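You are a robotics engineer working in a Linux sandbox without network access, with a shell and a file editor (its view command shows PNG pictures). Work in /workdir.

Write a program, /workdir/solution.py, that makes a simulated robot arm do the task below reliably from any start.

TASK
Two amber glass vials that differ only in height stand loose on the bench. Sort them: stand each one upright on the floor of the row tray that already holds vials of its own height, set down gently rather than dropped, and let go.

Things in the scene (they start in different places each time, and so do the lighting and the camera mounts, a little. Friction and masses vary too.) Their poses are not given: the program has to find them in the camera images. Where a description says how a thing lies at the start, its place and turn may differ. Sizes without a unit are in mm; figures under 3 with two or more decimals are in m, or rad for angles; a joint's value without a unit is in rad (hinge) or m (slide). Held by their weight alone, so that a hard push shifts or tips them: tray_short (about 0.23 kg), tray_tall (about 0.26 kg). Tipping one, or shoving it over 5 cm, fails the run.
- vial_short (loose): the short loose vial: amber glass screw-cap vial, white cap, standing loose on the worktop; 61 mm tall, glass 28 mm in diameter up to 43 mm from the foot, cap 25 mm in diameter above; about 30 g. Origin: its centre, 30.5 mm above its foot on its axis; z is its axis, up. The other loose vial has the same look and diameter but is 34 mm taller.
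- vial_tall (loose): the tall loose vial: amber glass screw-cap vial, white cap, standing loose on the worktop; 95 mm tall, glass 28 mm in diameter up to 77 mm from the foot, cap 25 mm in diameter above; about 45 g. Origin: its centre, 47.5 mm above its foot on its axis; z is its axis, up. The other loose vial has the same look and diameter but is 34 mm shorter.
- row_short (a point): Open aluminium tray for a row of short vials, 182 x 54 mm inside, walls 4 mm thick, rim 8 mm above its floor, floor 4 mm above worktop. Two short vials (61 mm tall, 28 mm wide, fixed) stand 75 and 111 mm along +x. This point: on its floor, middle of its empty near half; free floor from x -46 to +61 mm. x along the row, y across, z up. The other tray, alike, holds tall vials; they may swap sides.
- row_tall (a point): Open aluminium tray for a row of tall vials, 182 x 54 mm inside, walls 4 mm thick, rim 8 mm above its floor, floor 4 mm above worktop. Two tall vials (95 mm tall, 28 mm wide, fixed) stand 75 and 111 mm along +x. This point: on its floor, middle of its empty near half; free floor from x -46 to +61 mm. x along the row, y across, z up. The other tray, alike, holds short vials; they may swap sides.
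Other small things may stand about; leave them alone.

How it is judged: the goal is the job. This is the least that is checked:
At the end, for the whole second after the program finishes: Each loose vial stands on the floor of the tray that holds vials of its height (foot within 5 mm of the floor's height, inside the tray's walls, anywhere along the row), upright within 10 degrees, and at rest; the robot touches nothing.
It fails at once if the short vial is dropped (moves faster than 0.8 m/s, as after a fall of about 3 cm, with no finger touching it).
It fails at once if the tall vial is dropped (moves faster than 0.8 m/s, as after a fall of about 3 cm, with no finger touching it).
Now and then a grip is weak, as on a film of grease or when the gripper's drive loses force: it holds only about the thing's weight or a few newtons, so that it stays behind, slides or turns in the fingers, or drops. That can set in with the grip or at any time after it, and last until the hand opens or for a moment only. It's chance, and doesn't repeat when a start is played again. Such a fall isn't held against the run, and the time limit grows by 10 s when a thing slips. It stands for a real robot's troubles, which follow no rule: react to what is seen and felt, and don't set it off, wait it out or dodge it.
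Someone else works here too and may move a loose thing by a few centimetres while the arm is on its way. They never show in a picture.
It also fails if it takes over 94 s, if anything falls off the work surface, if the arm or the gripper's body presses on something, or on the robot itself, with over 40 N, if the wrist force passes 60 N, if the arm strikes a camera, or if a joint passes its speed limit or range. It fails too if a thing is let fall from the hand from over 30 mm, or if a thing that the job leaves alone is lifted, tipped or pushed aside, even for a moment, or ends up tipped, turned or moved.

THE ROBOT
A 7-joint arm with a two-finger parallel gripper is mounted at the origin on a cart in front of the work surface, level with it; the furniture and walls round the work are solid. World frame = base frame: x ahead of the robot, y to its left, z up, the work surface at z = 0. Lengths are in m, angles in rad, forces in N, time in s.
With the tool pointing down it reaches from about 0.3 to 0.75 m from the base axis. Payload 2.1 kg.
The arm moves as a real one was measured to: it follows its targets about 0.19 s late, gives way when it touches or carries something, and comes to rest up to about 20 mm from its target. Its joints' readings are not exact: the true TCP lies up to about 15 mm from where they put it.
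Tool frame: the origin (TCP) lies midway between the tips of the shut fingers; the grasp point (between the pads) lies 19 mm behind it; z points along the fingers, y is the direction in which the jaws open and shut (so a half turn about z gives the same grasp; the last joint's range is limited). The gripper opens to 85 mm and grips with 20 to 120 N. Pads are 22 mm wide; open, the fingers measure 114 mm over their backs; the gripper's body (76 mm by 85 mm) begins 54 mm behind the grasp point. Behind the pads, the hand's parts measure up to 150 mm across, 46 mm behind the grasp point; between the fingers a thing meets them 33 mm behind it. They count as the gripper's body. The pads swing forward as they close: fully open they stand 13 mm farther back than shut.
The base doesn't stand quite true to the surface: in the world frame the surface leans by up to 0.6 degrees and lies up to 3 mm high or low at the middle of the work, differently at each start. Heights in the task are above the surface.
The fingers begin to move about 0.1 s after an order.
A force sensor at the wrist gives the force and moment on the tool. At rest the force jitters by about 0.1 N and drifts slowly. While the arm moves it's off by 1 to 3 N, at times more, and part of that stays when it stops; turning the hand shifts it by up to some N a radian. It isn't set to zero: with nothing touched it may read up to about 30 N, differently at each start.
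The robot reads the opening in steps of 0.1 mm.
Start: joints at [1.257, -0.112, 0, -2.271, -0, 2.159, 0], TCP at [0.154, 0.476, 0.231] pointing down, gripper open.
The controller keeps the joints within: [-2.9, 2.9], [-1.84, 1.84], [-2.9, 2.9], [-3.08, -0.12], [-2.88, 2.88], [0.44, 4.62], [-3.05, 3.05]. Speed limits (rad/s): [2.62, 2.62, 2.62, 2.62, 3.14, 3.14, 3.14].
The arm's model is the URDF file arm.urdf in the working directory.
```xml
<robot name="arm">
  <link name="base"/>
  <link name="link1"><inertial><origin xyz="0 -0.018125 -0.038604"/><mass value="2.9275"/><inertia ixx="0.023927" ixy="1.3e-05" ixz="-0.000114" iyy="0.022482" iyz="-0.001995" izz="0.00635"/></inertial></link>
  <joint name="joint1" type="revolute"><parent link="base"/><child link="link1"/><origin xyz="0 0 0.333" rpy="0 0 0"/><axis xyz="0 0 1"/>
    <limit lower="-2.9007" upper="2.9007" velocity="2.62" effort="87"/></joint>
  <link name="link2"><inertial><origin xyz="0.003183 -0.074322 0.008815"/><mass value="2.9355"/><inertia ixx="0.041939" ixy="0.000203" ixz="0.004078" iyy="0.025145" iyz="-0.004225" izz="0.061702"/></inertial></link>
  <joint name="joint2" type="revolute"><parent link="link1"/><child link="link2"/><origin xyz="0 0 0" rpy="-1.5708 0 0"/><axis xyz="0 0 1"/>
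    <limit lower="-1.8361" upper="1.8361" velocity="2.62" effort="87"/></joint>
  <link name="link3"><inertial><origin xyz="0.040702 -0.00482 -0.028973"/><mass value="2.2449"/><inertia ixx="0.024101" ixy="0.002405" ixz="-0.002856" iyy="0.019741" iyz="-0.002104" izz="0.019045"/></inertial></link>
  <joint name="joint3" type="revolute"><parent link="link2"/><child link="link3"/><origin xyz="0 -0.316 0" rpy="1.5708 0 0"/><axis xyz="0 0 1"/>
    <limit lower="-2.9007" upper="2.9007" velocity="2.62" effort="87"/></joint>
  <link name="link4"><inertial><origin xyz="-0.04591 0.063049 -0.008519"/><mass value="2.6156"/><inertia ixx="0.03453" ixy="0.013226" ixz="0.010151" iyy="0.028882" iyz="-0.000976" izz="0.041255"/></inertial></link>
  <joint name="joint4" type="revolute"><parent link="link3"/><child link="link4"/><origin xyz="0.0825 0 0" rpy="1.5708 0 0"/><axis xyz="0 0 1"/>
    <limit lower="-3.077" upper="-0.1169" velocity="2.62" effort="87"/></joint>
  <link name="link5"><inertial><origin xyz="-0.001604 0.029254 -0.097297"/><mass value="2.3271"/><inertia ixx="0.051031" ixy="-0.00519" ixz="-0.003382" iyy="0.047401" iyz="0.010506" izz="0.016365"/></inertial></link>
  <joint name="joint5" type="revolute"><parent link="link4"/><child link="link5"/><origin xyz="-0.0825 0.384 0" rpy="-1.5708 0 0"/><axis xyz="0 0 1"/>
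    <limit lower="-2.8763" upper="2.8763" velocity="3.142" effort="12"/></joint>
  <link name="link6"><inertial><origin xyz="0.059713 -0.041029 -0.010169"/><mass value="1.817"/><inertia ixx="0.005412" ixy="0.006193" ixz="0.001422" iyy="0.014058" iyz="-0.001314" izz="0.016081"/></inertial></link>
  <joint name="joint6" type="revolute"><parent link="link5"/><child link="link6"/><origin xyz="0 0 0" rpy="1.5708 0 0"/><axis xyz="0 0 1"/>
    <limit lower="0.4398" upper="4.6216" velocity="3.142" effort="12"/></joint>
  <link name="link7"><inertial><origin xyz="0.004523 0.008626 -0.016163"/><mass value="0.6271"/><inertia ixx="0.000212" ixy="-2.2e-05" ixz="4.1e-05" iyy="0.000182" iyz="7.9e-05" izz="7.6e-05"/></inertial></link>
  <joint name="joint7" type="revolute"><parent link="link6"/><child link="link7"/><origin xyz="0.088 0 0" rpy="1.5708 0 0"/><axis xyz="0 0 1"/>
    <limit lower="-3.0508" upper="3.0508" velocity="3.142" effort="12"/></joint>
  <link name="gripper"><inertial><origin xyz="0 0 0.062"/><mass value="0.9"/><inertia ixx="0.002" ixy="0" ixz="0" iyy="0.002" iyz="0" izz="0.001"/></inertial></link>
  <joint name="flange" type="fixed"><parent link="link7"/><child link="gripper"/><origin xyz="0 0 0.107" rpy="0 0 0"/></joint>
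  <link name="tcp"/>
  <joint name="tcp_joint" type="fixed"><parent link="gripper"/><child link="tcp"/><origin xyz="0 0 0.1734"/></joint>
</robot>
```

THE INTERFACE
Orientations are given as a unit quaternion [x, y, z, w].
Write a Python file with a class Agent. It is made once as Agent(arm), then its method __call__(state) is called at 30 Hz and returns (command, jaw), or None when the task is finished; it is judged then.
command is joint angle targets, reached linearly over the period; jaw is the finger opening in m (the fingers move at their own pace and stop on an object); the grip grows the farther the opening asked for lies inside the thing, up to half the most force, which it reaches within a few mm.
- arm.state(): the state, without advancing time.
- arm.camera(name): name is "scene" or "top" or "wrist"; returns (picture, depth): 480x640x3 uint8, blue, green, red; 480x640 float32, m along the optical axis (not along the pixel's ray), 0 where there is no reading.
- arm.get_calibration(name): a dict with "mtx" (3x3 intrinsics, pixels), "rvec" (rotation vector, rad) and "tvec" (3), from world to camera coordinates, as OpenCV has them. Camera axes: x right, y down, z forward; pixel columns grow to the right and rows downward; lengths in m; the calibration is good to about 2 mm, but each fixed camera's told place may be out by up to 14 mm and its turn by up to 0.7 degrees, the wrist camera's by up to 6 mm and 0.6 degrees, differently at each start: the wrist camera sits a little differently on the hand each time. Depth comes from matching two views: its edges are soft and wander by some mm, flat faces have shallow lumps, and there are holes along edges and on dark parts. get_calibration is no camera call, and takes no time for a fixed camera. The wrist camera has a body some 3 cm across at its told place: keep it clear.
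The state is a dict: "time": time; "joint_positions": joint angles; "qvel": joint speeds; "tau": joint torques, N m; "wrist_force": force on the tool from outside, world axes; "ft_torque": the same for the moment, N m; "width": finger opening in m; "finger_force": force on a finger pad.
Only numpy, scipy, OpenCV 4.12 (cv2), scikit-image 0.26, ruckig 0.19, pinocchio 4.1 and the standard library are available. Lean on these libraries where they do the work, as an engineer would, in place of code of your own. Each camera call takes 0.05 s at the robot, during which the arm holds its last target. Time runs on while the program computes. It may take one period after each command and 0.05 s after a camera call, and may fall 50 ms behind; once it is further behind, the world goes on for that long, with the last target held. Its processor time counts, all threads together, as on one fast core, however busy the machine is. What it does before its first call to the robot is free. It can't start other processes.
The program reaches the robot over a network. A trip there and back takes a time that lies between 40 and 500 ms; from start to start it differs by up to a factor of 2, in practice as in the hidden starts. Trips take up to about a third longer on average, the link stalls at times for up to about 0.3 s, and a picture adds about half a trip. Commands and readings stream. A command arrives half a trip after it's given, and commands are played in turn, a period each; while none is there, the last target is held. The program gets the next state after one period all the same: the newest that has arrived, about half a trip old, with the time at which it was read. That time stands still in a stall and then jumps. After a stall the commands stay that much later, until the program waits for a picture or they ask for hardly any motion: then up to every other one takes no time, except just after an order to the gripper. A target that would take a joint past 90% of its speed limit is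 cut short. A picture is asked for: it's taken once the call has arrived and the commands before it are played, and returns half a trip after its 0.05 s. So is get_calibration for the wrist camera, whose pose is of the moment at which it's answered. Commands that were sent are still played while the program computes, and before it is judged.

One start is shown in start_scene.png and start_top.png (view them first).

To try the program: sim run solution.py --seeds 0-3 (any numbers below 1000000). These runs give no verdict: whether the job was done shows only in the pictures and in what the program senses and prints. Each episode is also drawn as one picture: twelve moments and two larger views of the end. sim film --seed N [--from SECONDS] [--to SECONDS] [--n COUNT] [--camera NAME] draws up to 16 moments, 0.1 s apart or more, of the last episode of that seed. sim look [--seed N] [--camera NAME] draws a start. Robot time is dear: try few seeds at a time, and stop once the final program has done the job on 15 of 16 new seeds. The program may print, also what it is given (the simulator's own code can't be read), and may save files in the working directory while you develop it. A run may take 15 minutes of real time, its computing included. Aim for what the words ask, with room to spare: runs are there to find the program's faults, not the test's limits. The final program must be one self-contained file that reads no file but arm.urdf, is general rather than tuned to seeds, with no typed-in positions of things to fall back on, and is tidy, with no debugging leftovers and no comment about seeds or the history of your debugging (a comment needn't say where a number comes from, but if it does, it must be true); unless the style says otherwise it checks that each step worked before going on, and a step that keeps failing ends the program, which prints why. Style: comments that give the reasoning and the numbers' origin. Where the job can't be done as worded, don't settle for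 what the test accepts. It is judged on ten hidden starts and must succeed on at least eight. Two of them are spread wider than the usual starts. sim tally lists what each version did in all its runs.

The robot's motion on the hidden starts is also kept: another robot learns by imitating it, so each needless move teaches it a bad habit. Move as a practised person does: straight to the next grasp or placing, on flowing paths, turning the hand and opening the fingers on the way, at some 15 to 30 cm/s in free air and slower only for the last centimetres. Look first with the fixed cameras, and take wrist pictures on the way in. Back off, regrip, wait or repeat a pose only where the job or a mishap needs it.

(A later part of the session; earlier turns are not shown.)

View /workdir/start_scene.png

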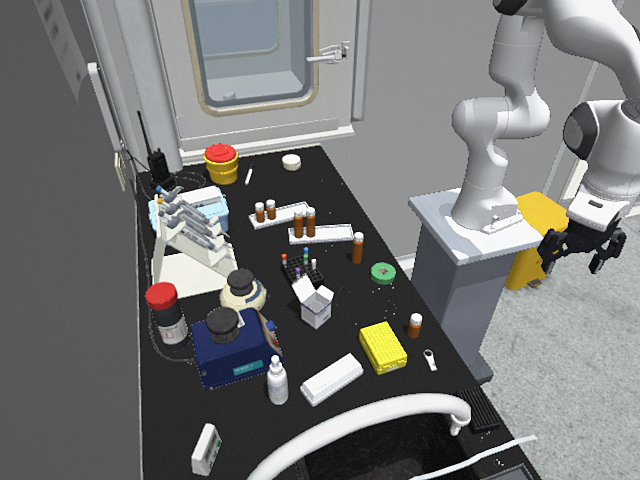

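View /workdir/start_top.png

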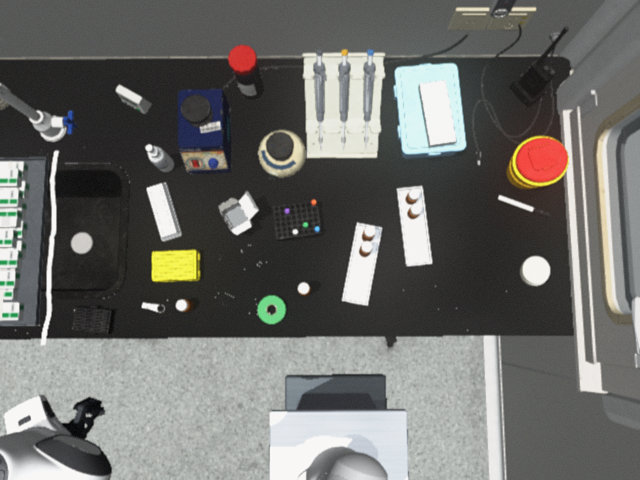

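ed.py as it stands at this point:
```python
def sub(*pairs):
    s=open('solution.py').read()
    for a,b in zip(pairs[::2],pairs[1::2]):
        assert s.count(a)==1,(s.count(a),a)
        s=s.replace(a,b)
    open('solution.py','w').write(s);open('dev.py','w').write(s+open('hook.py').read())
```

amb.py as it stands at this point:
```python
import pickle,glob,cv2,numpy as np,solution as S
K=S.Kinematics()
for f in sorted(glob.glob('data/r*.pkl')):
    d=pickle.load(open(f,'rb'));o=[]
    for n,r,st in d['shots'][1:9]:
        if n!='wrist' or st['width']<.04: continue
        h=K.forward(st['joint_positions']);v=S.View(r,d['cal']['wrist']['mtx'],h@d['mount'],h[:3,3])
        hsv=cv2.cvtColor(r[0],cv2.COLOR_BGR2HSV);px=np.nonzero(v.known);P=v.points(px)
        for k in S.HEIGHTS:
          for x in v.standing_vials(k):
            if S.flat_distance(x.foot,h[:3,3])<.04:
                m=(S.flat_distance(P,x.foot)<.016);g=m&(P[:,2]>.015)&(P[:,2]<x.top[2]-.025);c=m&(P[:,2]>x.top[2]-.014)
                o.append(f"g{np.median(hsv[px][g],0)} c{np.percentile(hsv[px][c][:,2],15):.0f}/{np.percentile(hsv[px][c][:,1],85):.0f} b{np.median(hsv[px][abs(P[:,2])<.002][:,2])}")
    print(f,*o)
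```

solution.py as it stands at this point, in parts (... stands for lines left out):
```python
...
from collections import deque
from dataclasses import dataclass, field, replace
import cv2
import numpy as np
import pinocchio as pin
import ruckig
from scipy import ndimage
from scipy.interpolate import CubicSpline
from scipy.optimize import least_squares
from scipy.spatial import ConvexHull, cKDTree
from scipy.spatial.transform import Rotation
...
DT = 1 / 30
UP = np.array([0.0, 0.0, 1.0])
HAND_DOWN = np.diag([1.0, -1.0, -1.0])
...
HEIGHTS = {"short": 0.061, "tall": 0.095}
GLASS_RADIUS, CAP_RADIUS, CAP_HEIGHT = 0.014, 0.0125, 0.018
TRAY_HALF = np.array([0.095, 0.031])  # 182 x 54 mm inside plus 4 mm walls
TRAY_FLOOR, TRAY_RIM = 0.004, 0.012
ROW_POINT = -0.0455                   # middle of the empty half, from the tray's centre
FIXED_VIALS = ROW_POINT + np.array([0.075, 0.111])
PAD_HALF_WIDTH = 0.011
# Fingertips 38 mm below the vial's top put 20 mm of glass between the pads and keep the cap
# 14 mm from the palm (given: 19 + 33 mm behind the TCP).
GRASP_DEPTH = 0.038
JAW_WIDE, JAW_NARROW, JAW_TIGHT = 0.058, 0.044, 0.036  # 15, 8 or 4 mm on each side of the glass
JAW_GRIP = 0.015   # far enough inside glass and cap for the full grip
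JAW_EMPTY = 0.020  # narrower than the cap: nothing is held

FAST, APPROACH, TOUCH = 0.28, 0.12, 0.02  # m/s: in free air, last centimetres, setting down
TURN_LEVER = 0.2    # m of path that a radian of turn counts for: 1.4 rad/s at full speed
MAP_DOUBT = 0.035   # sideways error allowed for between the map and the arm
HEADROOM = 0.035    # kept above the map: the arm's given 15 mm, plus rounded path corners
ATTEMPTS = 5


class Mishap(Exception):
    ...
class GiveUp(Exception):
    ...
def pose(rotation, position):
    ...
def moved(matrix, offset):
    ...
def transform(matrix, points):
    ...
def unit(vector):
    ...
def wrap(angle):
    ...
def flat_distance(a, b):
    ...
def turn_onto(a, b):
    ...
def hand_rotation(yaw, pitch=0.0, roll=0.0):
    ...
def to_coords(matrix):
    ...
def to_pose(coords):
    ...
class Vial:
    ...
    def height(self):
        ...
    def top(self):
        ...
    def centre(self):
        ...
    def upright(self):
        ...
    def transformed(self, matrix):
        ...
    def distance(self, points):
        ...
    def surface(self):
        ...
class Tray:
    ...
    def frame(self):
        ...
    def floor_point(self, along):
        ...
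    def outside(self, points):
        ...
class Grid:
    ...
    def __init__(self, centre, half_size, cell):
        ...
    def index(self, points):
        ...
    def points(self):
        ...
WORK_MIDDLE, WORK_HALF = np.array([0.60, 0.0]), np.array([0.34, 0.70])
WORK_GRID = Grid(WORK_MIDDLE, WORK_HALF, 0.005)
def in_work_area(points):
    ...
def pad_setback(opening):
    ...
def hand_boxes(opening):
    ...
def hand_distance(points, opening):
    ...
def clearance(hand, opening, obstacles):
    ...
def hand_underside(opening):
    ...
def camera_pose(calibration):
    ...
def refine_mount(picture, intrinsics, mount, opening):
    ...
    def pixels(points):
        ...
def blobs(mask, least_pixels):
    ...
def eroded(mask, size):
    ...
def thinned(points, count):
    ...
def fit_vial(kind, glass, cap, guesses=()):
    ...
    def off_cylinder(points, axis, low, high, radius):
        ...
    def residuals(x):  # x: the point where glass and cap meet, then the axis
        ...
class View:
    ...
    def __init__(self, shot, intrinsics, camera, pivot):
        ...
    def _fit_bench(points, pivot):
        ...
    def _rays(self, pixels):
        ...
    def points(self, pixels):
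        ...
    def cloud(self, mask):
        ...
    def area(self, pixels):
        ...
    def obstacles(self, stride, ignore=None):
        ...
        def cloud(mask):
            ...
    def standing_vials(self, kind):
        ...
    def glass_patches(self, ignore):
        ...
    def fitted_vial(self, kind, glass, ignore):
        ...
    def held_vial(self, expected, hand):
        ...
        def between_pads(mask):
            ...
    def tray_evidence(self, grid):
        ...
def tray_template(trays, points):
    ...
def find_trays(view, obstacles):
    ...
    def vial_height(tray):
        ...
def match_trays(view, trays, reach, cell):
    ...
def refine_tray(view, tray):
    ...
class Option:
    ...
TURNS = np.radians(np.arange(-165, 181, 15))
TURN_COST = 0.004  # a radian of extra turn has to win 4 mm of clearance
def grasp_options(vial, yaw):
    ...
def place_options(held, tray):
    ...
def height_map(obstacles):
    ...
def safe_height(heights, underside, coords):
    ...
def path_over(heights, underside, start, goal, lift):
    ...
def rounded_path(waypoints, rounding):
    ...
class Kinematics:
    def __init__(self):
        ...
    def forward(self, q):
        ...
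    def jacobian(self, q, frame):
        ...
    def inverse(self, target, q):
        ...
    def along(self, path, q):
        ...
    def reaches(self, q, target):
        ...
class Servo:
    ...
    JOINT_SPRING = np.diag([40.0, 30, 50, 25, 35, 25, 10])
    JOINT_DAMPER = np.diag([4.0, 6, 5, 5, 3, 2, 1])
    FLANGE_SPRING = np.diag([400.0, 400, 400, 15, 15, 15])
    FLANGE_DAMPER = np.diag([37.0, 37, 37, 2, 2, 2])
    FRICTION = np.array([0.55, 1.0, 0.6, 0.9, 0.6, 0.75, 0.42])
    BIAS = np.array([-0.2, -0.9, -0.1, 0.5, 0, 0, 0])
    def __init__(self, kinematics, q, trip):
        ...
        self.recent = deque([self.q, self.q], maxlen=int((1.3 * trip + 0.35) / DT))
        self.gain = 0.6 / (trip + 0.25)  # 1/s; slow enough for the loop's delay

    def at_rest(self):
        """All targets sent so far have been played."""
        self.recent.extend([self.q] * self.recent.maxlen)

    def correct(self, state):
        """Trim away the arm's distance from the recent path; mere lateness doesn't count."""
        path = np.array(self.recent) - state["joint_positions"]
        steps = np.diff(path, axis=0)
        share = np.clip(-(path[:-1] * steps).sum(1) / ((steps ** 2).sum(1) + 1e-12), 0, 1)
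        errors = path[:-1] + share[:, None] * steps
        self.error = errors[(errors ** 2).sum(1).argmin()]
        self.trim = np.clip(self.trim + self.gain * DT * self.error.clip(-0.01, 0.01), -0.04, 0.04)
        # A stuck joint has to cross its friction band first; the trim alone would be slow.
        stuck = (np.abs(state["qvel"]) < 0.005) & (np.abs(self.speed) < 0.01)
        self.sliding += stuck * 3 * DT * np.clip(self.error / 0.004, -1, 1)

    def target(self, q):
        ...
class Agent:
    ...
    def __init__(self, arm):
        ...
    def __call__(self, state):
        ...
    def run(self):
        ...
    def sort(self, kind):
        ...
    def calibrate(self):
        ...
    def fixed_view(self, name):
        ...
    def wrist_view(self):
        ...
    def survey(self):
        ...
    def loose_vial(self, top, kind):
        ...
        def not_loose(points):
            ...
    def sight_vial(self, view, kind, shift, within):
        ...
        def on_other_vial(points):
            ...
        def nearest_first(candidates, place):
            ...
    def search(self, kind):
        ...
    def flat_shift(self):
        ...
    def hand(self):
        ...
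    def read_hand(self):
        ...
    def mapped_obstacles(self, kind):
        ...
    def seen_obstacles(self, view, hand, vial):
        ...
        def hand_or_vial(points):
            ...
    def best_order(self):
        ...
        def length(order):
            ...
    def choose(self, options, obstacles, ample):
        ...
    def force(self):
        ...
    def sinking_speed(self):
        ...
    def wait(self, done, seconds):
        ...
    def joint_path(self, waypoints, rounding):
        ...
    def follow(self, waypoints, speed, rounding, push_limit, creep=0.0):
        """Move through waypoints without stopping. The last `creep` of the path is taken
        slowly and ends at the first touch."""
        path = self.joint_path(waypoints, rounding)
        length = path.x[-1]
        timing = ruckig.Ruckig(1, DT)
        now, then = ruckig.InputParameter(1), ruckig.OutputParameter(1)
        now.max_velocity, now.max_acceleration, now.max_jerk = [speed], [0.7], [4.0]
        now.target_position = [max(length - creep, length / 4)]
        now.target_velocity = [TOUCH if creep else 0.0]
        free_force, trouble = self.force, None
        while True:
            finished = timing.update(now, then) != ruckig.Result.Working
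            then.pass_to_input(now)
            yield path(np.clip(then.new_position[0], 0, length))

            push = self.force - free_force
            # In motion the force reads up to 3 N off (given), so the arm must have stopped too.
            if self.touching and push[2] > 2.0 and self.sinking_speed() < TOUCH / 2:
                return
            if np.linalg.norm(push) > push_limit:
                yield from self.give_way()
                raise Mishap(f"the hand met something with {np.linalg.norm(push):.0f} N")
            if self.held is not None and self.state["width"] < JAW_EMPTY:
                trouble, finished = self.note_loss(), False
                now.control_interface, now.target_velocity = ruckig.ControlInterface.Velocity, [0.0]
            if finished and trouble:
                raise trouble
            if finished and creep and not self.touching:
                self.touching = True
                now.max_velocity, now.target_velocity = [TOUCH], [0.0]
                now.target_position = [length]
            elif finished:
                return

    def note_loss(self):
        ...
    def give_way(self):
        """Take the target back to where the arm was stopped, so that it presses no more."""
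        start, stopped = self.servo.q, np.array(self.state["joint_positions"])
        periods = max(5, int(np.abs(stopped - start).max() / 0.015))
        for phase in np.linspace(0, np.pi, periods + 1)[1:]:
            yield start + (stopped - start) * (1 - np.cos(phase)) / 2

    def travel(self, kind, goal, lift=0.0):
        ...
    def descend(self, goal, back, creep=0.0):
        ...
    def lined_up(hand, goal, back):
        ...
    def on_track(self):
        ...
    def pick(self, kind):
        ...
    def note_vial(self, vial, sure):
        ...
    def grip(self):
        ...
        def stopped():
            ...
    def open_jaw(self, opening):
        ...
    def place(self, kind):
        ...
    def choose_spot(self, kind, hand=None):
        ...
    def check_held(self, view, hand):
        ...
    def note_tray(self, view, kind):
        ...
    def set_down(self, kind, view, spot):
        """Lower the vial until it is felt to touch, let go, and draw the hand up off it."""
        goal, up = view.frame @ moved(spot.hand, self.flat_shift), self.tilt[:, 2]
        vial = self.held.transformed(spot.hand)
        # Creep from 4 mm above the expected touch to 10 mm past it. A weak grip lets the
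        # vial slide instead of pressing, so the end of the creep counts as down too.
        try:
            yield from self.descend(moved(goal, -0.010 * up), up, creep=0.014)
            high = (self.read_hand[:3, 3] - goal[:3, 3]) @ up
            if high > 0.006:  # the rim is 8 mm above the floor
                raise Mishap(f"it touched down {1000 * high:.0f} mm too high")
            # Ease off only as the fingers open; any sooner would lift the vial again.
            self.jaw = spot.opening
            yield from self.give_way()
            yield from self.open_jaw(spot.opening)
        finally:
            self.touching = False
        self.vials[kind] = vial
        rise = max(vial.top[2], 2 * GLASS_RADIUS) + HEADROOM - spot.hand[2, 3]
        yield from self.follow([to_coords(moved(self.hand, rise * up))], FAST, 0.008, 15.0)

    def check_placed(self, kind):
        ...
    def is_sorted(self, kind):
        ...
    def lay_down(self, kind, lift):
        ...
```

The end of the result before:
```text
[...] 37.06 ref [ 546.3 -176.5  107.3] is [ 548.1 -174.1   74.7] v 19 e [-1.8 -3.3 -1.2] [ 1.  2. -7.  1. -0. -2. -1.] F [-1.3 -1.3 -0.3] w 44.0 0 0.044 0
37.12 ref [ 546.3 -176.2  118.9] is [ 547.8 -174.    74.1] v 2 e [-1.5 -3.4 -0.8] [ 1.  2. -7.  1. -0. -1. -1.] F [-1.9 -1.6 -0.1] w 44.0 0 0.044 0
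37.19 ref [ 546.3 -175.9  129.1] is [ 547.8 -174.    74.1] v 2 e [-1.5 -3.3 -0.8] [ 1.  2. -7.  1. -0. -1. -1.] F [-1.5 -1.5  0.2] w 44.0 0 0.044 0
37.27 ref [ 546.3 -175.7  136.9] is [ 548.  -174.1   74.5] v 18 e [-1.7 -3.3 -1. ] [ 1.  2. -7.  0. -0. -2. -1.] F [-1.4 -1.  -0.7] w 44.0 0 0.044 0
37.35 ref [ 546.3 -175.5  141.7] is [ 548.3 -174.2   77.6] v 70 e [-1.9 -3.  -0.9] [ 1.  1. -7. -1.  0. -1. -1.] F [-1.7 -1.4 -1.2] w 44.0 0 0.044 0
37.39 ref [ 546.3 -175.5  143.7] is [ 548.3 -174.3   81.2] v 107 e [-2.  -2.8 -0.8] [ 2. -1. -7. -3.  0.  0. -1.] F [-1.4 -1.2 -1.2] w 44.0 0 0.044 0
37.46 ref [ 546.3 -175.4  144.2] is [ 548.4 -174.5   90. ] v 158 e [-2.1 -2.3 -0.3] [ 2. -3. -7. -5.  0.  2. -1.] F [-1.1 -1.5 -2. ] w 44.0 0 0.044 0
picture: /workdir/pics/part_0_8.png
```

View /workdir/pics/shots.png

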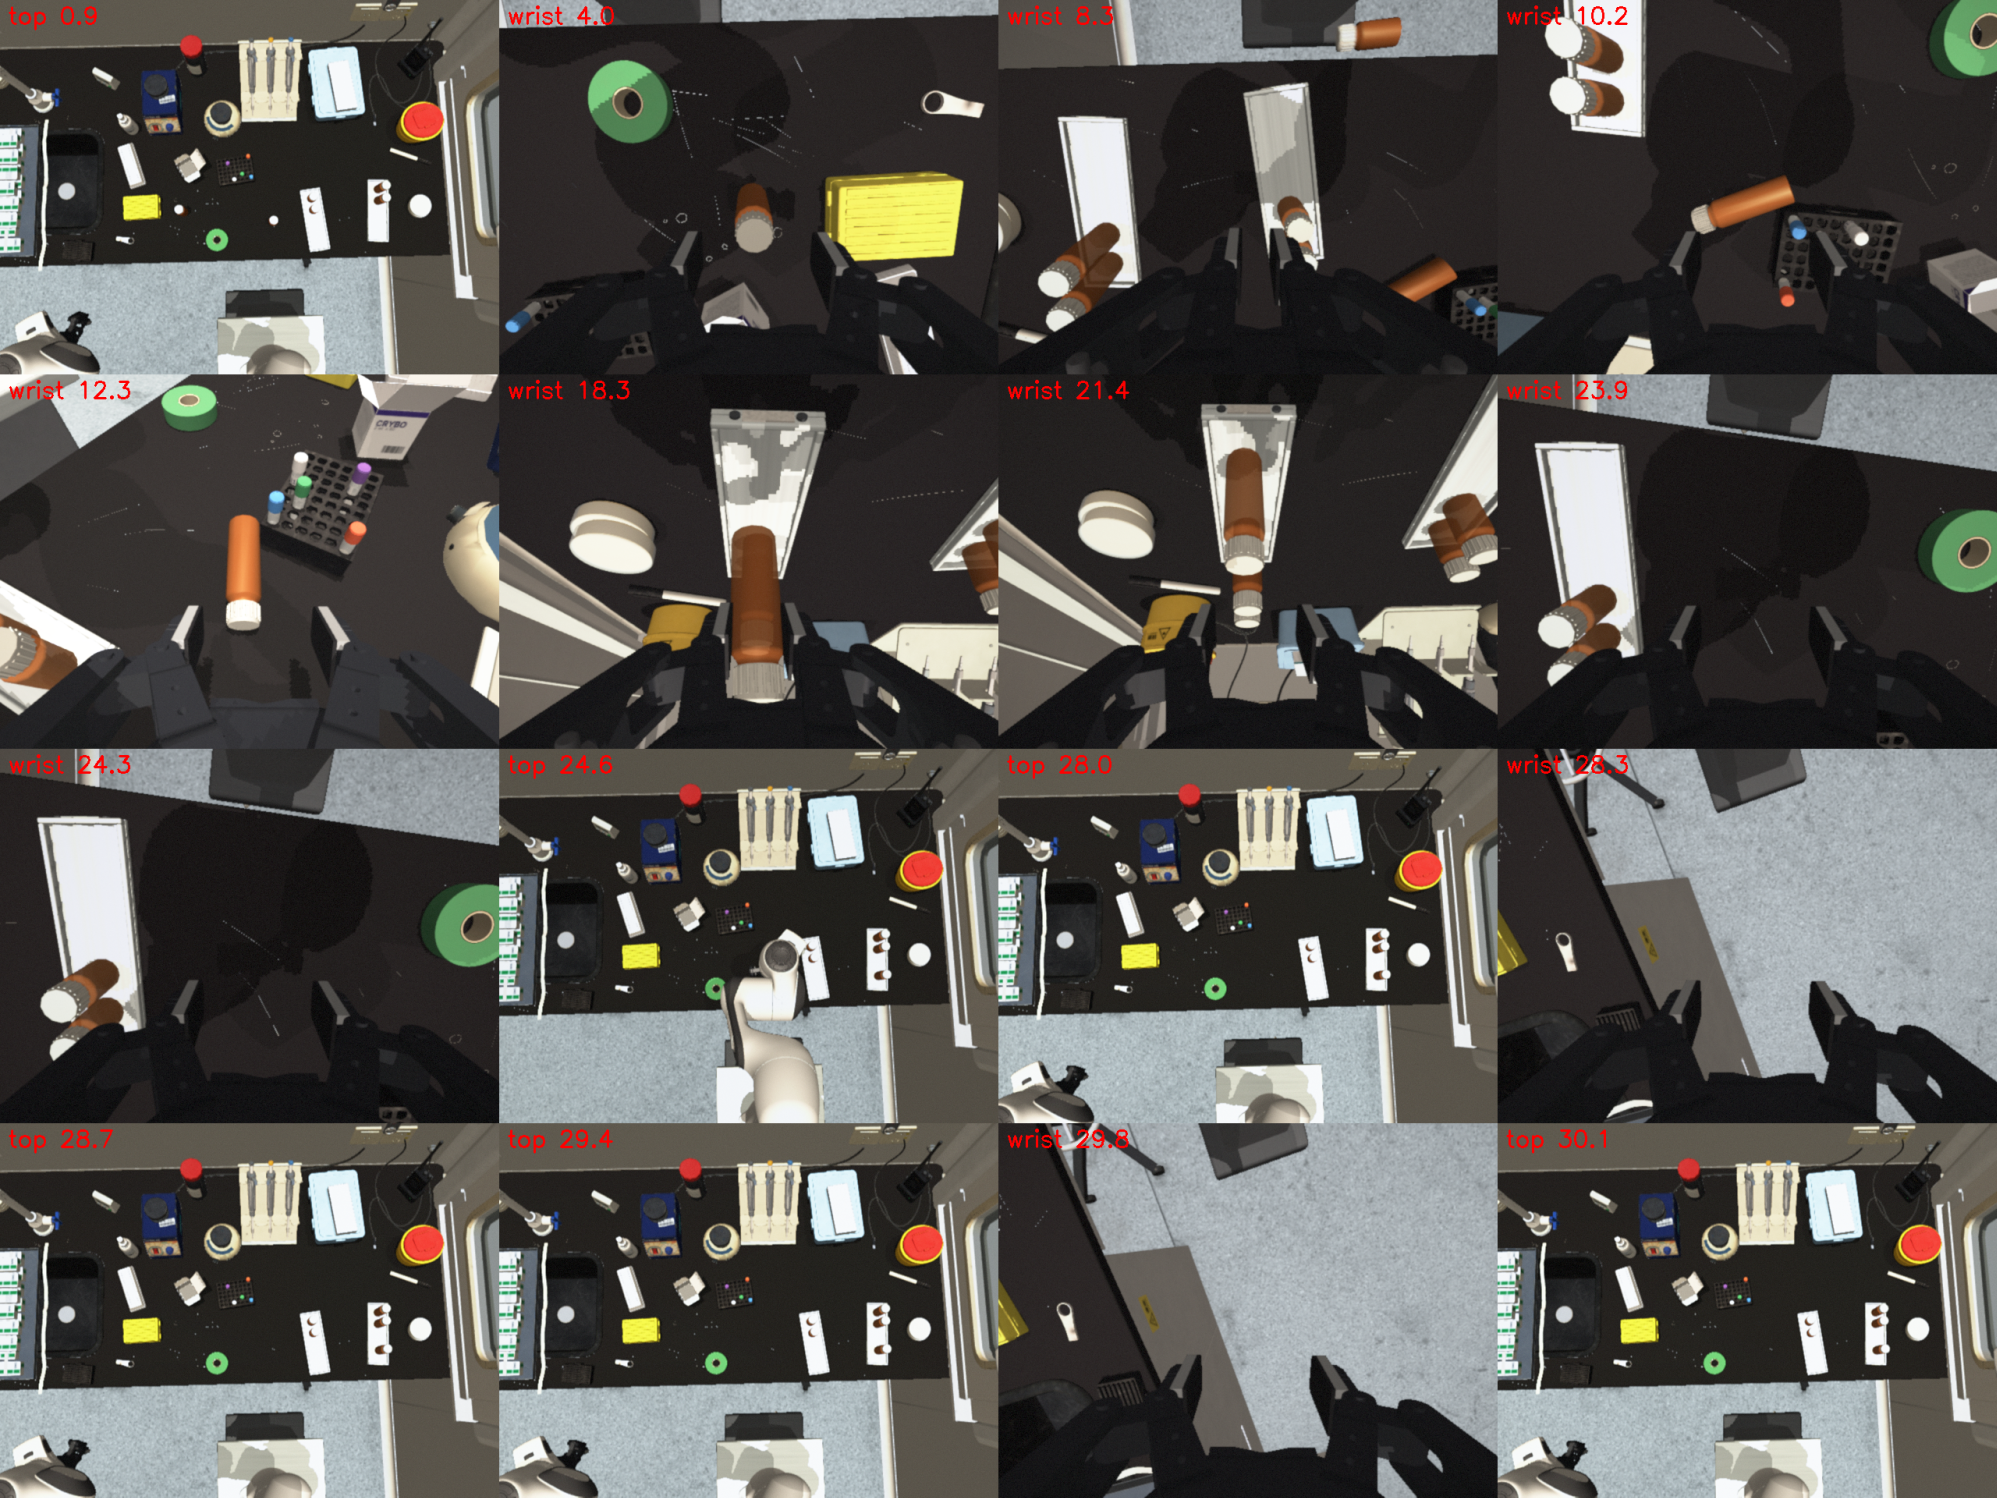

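```bash
cd /workdir; python3 - <<'E'
import pickle,glob,numpy as np
for f in sorted(glob.glob('data/r*.pkl')):
    d=pickle.load(open(f,'rb'));L=d['log']
    print(f,[(round(l[0]['time'],2),round(l[0]['finger_force']),round(l[0]['width']*1e3,1)) for i,l in enumerate(L) if i>20 and all(x[3]==.015 for x in L[i-19:i+1]) and l[0]['finger_force']<50 and .02<l[0]['width']<.0295],'| shots',[(round(s[2]['time'],2),round(s[2]['finger_force']),round(s[2]['width']*1e3,1)) for s in d['shots'] if .02<s[2]['width']<.03])
from ed import sub
sub('''    def correct(self, state):''','''    def slacken(self, q):
        """Move the target without driving the arm after it."""
        self.q, self.speed, self.acceleration = q, np.zeros(7), np.zeros(7)
        self.sliding *= 0.7
        return q

    def correct(self, state):''',
'yield start + (stopped - start) * (1 - np.cos(phase)) / 2','yield self.servo.slacken(start + (stopped - start) * (1 - np.cos(phase)) / 2)',
'''        now.max_velocity, now.max_acceleration, now.max_jerk = [speed], [0.7], [4.0]
''','''        # Every move takes 0.4 s to reach its speed, so the slow ones also stop softly.
        now.max_velocity, now.max_acceleration, now.max_jerk = [speed], [speed / 0.4], [4.0]
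''',
'0.28, 0.12, 0.02 ','0.28, 0.14, 0.02 ',
'Creep from 4 mm','Creep from 5 mm','creep=0.014','creep=0.015')
E
```

```text
data/r143448.pkl [(15.28, 48, 26.4)] | shots [(8.54, 59, 26.1), (17.7, 59, 26.0)]
data/r311926.pkl [(6.72, 12, 27.5), (7.01, 0, 29.3), (7.04, 0, 24.4), (12.76, 48, 26.4)] | shots [(15.04, 59, 26.1), (25.32, 60, 26.0), (35.49, 59, 26.2)]
data/r326024.pkl [] | shots [(7.57, 59, 26.1), (16.25, 59, 25.9)]
data/r332229.pkl [(6.99, 0, 28.5), (7.29, 0, 26.9), (7.32, 0, 23.1), (7.32, 0, 23.1)] | shots [(18.32, 59, 25.7)]
data/r425441.pkl [(5.83, 0, 28.5), (6.16, 0, 23.1)] | shots [(16.64, 60, 26.0), (26.14, 59, 26.1)]
data/r462529.pkl [] | shots [(8.58, 59, 26.1), (18.01, 59, 26.2)]
data/r472876.pkl [(15.23, 31, 26.8), (15.29, 7, 27.6), (15.34, 5, 27.7), (15.38, 5, 27.7), (15.41, 5, 27.7), (15.44, 5, 27.7), (15.47, 5, 27.7), (15.51, 5, 27.7), (15.54, 5, 27.7), (15.57, 5, 27.7), (15.59, 5, 27.7), (15.6, 5, 27.7), (15.63, 5, 27.7), (15.71, 5, 27.7), (15.74, 5, 27.7), (15.77, 5, 27.7), (15.8, 5, 27.7), (15.82, 5, 27.7), (15.86, 5, 27.7), (15.9, 5, 27.7), (15.93, 5, 27.7), (15.97, 5, 27.7), (16.0, 5, 27.7), (16.03, 5, 27.7), (16.07, 5, 27.7), (16.11, 5, 27.7), (16.14, 5, 27.7), (16.18, 5, 27.7), (16.21, 5, 27.7), (16.25, 5, 27.7), (16.27, 5, 27.7), (16.31, 5, 27.7), (16.34, 5, 27.7), (16.38, 5, 27.7), (16.39, 5, 27.7), (16.4, 5, 27.7), (16.4, 5, 27.7), (16.51, 5, 27.7), (16.52, 5, 27.7), (16.55, 5, 27.7), (16.61, 5, 27.7), (16.65, 5, 27.7), (16.99, 5, 27.7), (17.03, 5, 27.7), (17.07, 5, 27.7), (17.12, 5, 27.7), (17.15, 5, 27.7), (17.18, 5, 27.7), (17.22, 5, 27.7), (17.25, 5, 27.7), (17.27, 5, 27.7), (17.31, 5, 27.7), (17.35, 5, 27.7), (17.38, 5, 27.7), (17.41, 5, 27.7), (17.45, 5, 27.7), (17.48, 5, 27.7), (17.5, 5, 27.7), (17.53, 5, 27.7), (17.56, 5, 27.7), (17.59, 5, 27.7), (17.65, 5, 27.7), (17.68, 5, 27.7), (17.71, 5, 27.7), (17.75, 5, 27.7), (17.78, 5, 27.7), (17.82, 5, 27.7), (17.85, 5, 27.7), (17.88, 5, 27.7), (17.9, 5, 27.7), (17.93, 5, 27.7), (17.98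, 5, 27.7), (18.0, 5, 27.7), (18.02, 5, 27.7), (18.05, 5, 27.7), (18.12, 5, 27.7), (18.14, 5, 27.7), (18.18, 5, 27.7), (18.2, 5, 27.7), (18.25, 5, 27.7), (18.28, 5, 27.7), (18.31, 5, 27.7), (18.34, 5, 27.7), (18.35, 5, 27.7), (18.38, 5, 27.7), (18.38, 5, 27.7)] | shots [(7.69, 59, 26.1), (16.97, 5, 27.7)]
data/r477491.pkl [] | shots [(8.1, 59, 26.0), (16.69, 59, 26.1)]
data/r489898.pkl [(7.4, 17, 27.1), (7.69, 0, 29.3), (7.74, 0, 21.9), (12.59, 26, 27.0), (12.65, 19, 27.2), (12.68, 18, 27.2), (12.72, 18, 27.2), (12.76, 18, 27.2), (12.79, 18, 27.2), (12.79, 18, 27.2), (12.82, 18, 27.2), (12.86, 18, 27.2), (12.9, 18, 27.2), (12.93, 18, 27.2), (12.98, 18, 27.2), (13.02, 18, 27.2), (13.05, 18, 27.2), (13.08, 18, 27.2), (13.12, 18, 27.2), (13.13, 18, 27.2), (13.17, 18, 27.2), (13.2, 18, 27.2), (13.25, 18, 27.2), (13.28, 18, 27.2), (13.31, 18, 27.2), (13.34, 18, 27.2), (13.38, 18, 27.2), (13.42, 18, 27.2), (13.44, 18, 27.2), (13.47, 18, 27.2), (13.5, 18, 27.2), (13.56, 18, 27.2), (13.59, 18, 27.2), (13.62, 18, 27.2), (13.62, 18, 27.2), (13.62, 18, 27.2), (13.71, 18, 27.2), (13.74, 18, 27.2), (13.78, 18, 27.2), (13.82, 18, 27.2), (13.85, 18, 27.2), (13.88, 18, 27.2), (13.92, 18, 27.2), (13.95, 18, 27.2), (13.98, 18, 27.2), (14.02, 18, 27.2), (14.05, 18, 27.2), (14.08, 18, 27.2), (14.11, 18, 27.2), (14.14, 18, 27.2), (14.18, 18, 27.2), (14.22, 18, 27.2), (14.26, 18, 27.2), (14.27, 18, 27.2), (14.27, 18, 27.2), (14.83, 18, 27.2), (14.86, 18, 27.2), (14.89, 18, 27.2), (14.93, 18, 27.2), (14.97, 18, 27.2), (15.0, 18, 27.2), (15.02, 18, 27.2), (15.05, 18, 27.2), (15.08, 18, 27.2), (15.13, 18, 27.2), (15.17, 18, 27.2), (15.17, 18, 27.2), (15.18, 18, 27.2), (15.21, 18, 27.2), (15.24, 18, 27.2), (15.32, 18, 27.2), (15.36, 18, 27.2), (15.39, 18, 27.2), (15.43, 18, 27.2), (15.47, 18, 27.2), (15.5, 18, 27.2), (15.53, 18, 27.2), (15.57, 18, 27.2), (15.6, 18, 27.2), (15.63, 18, 27.2), (15.67, 18, 27.2), (15.7, 18, 27.2), (15.73, 18, 27.2), (15.76, 18, 27.2), (15.79, 18, 27.2), (15.82, 18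, 27.2), (15.85, 18, 27.2), (15.88, 18, 27.2), (15.93, 18, 27.2), (15.96, 18, 27.2), (15.98, 18, 27.2), (15.98, 18, 27.2), (16.01, 18, 27.2), (16.04, 18, 27.2), (16.1, 18, 27.2), (35.13, 3, 27.8), (35.17, 3, 27.8)] | shots [(14.8, 18, 27.2), (25.39, 59, 25.9), (35.09, 5, 27.7)]
data/r515191.pkl [(5.92, 45, 26.3)] | shots [(9.03, 59, 25.9), (18.76, 59, 26.1)]
data/r67429.pkl [(6.33, 0, 29.3), (6.36, 0, 24.4), (12.9, 0, 28.5), (13.47, 21, 26.8), (13.5, 7, 27.6), (13.55, 5, 27.7), (13.58, 5, 27.7), (13.62, 29, 26.4)] | shots [(16.77, 60, 25.3), (26.91, 59, 26.2)]
```

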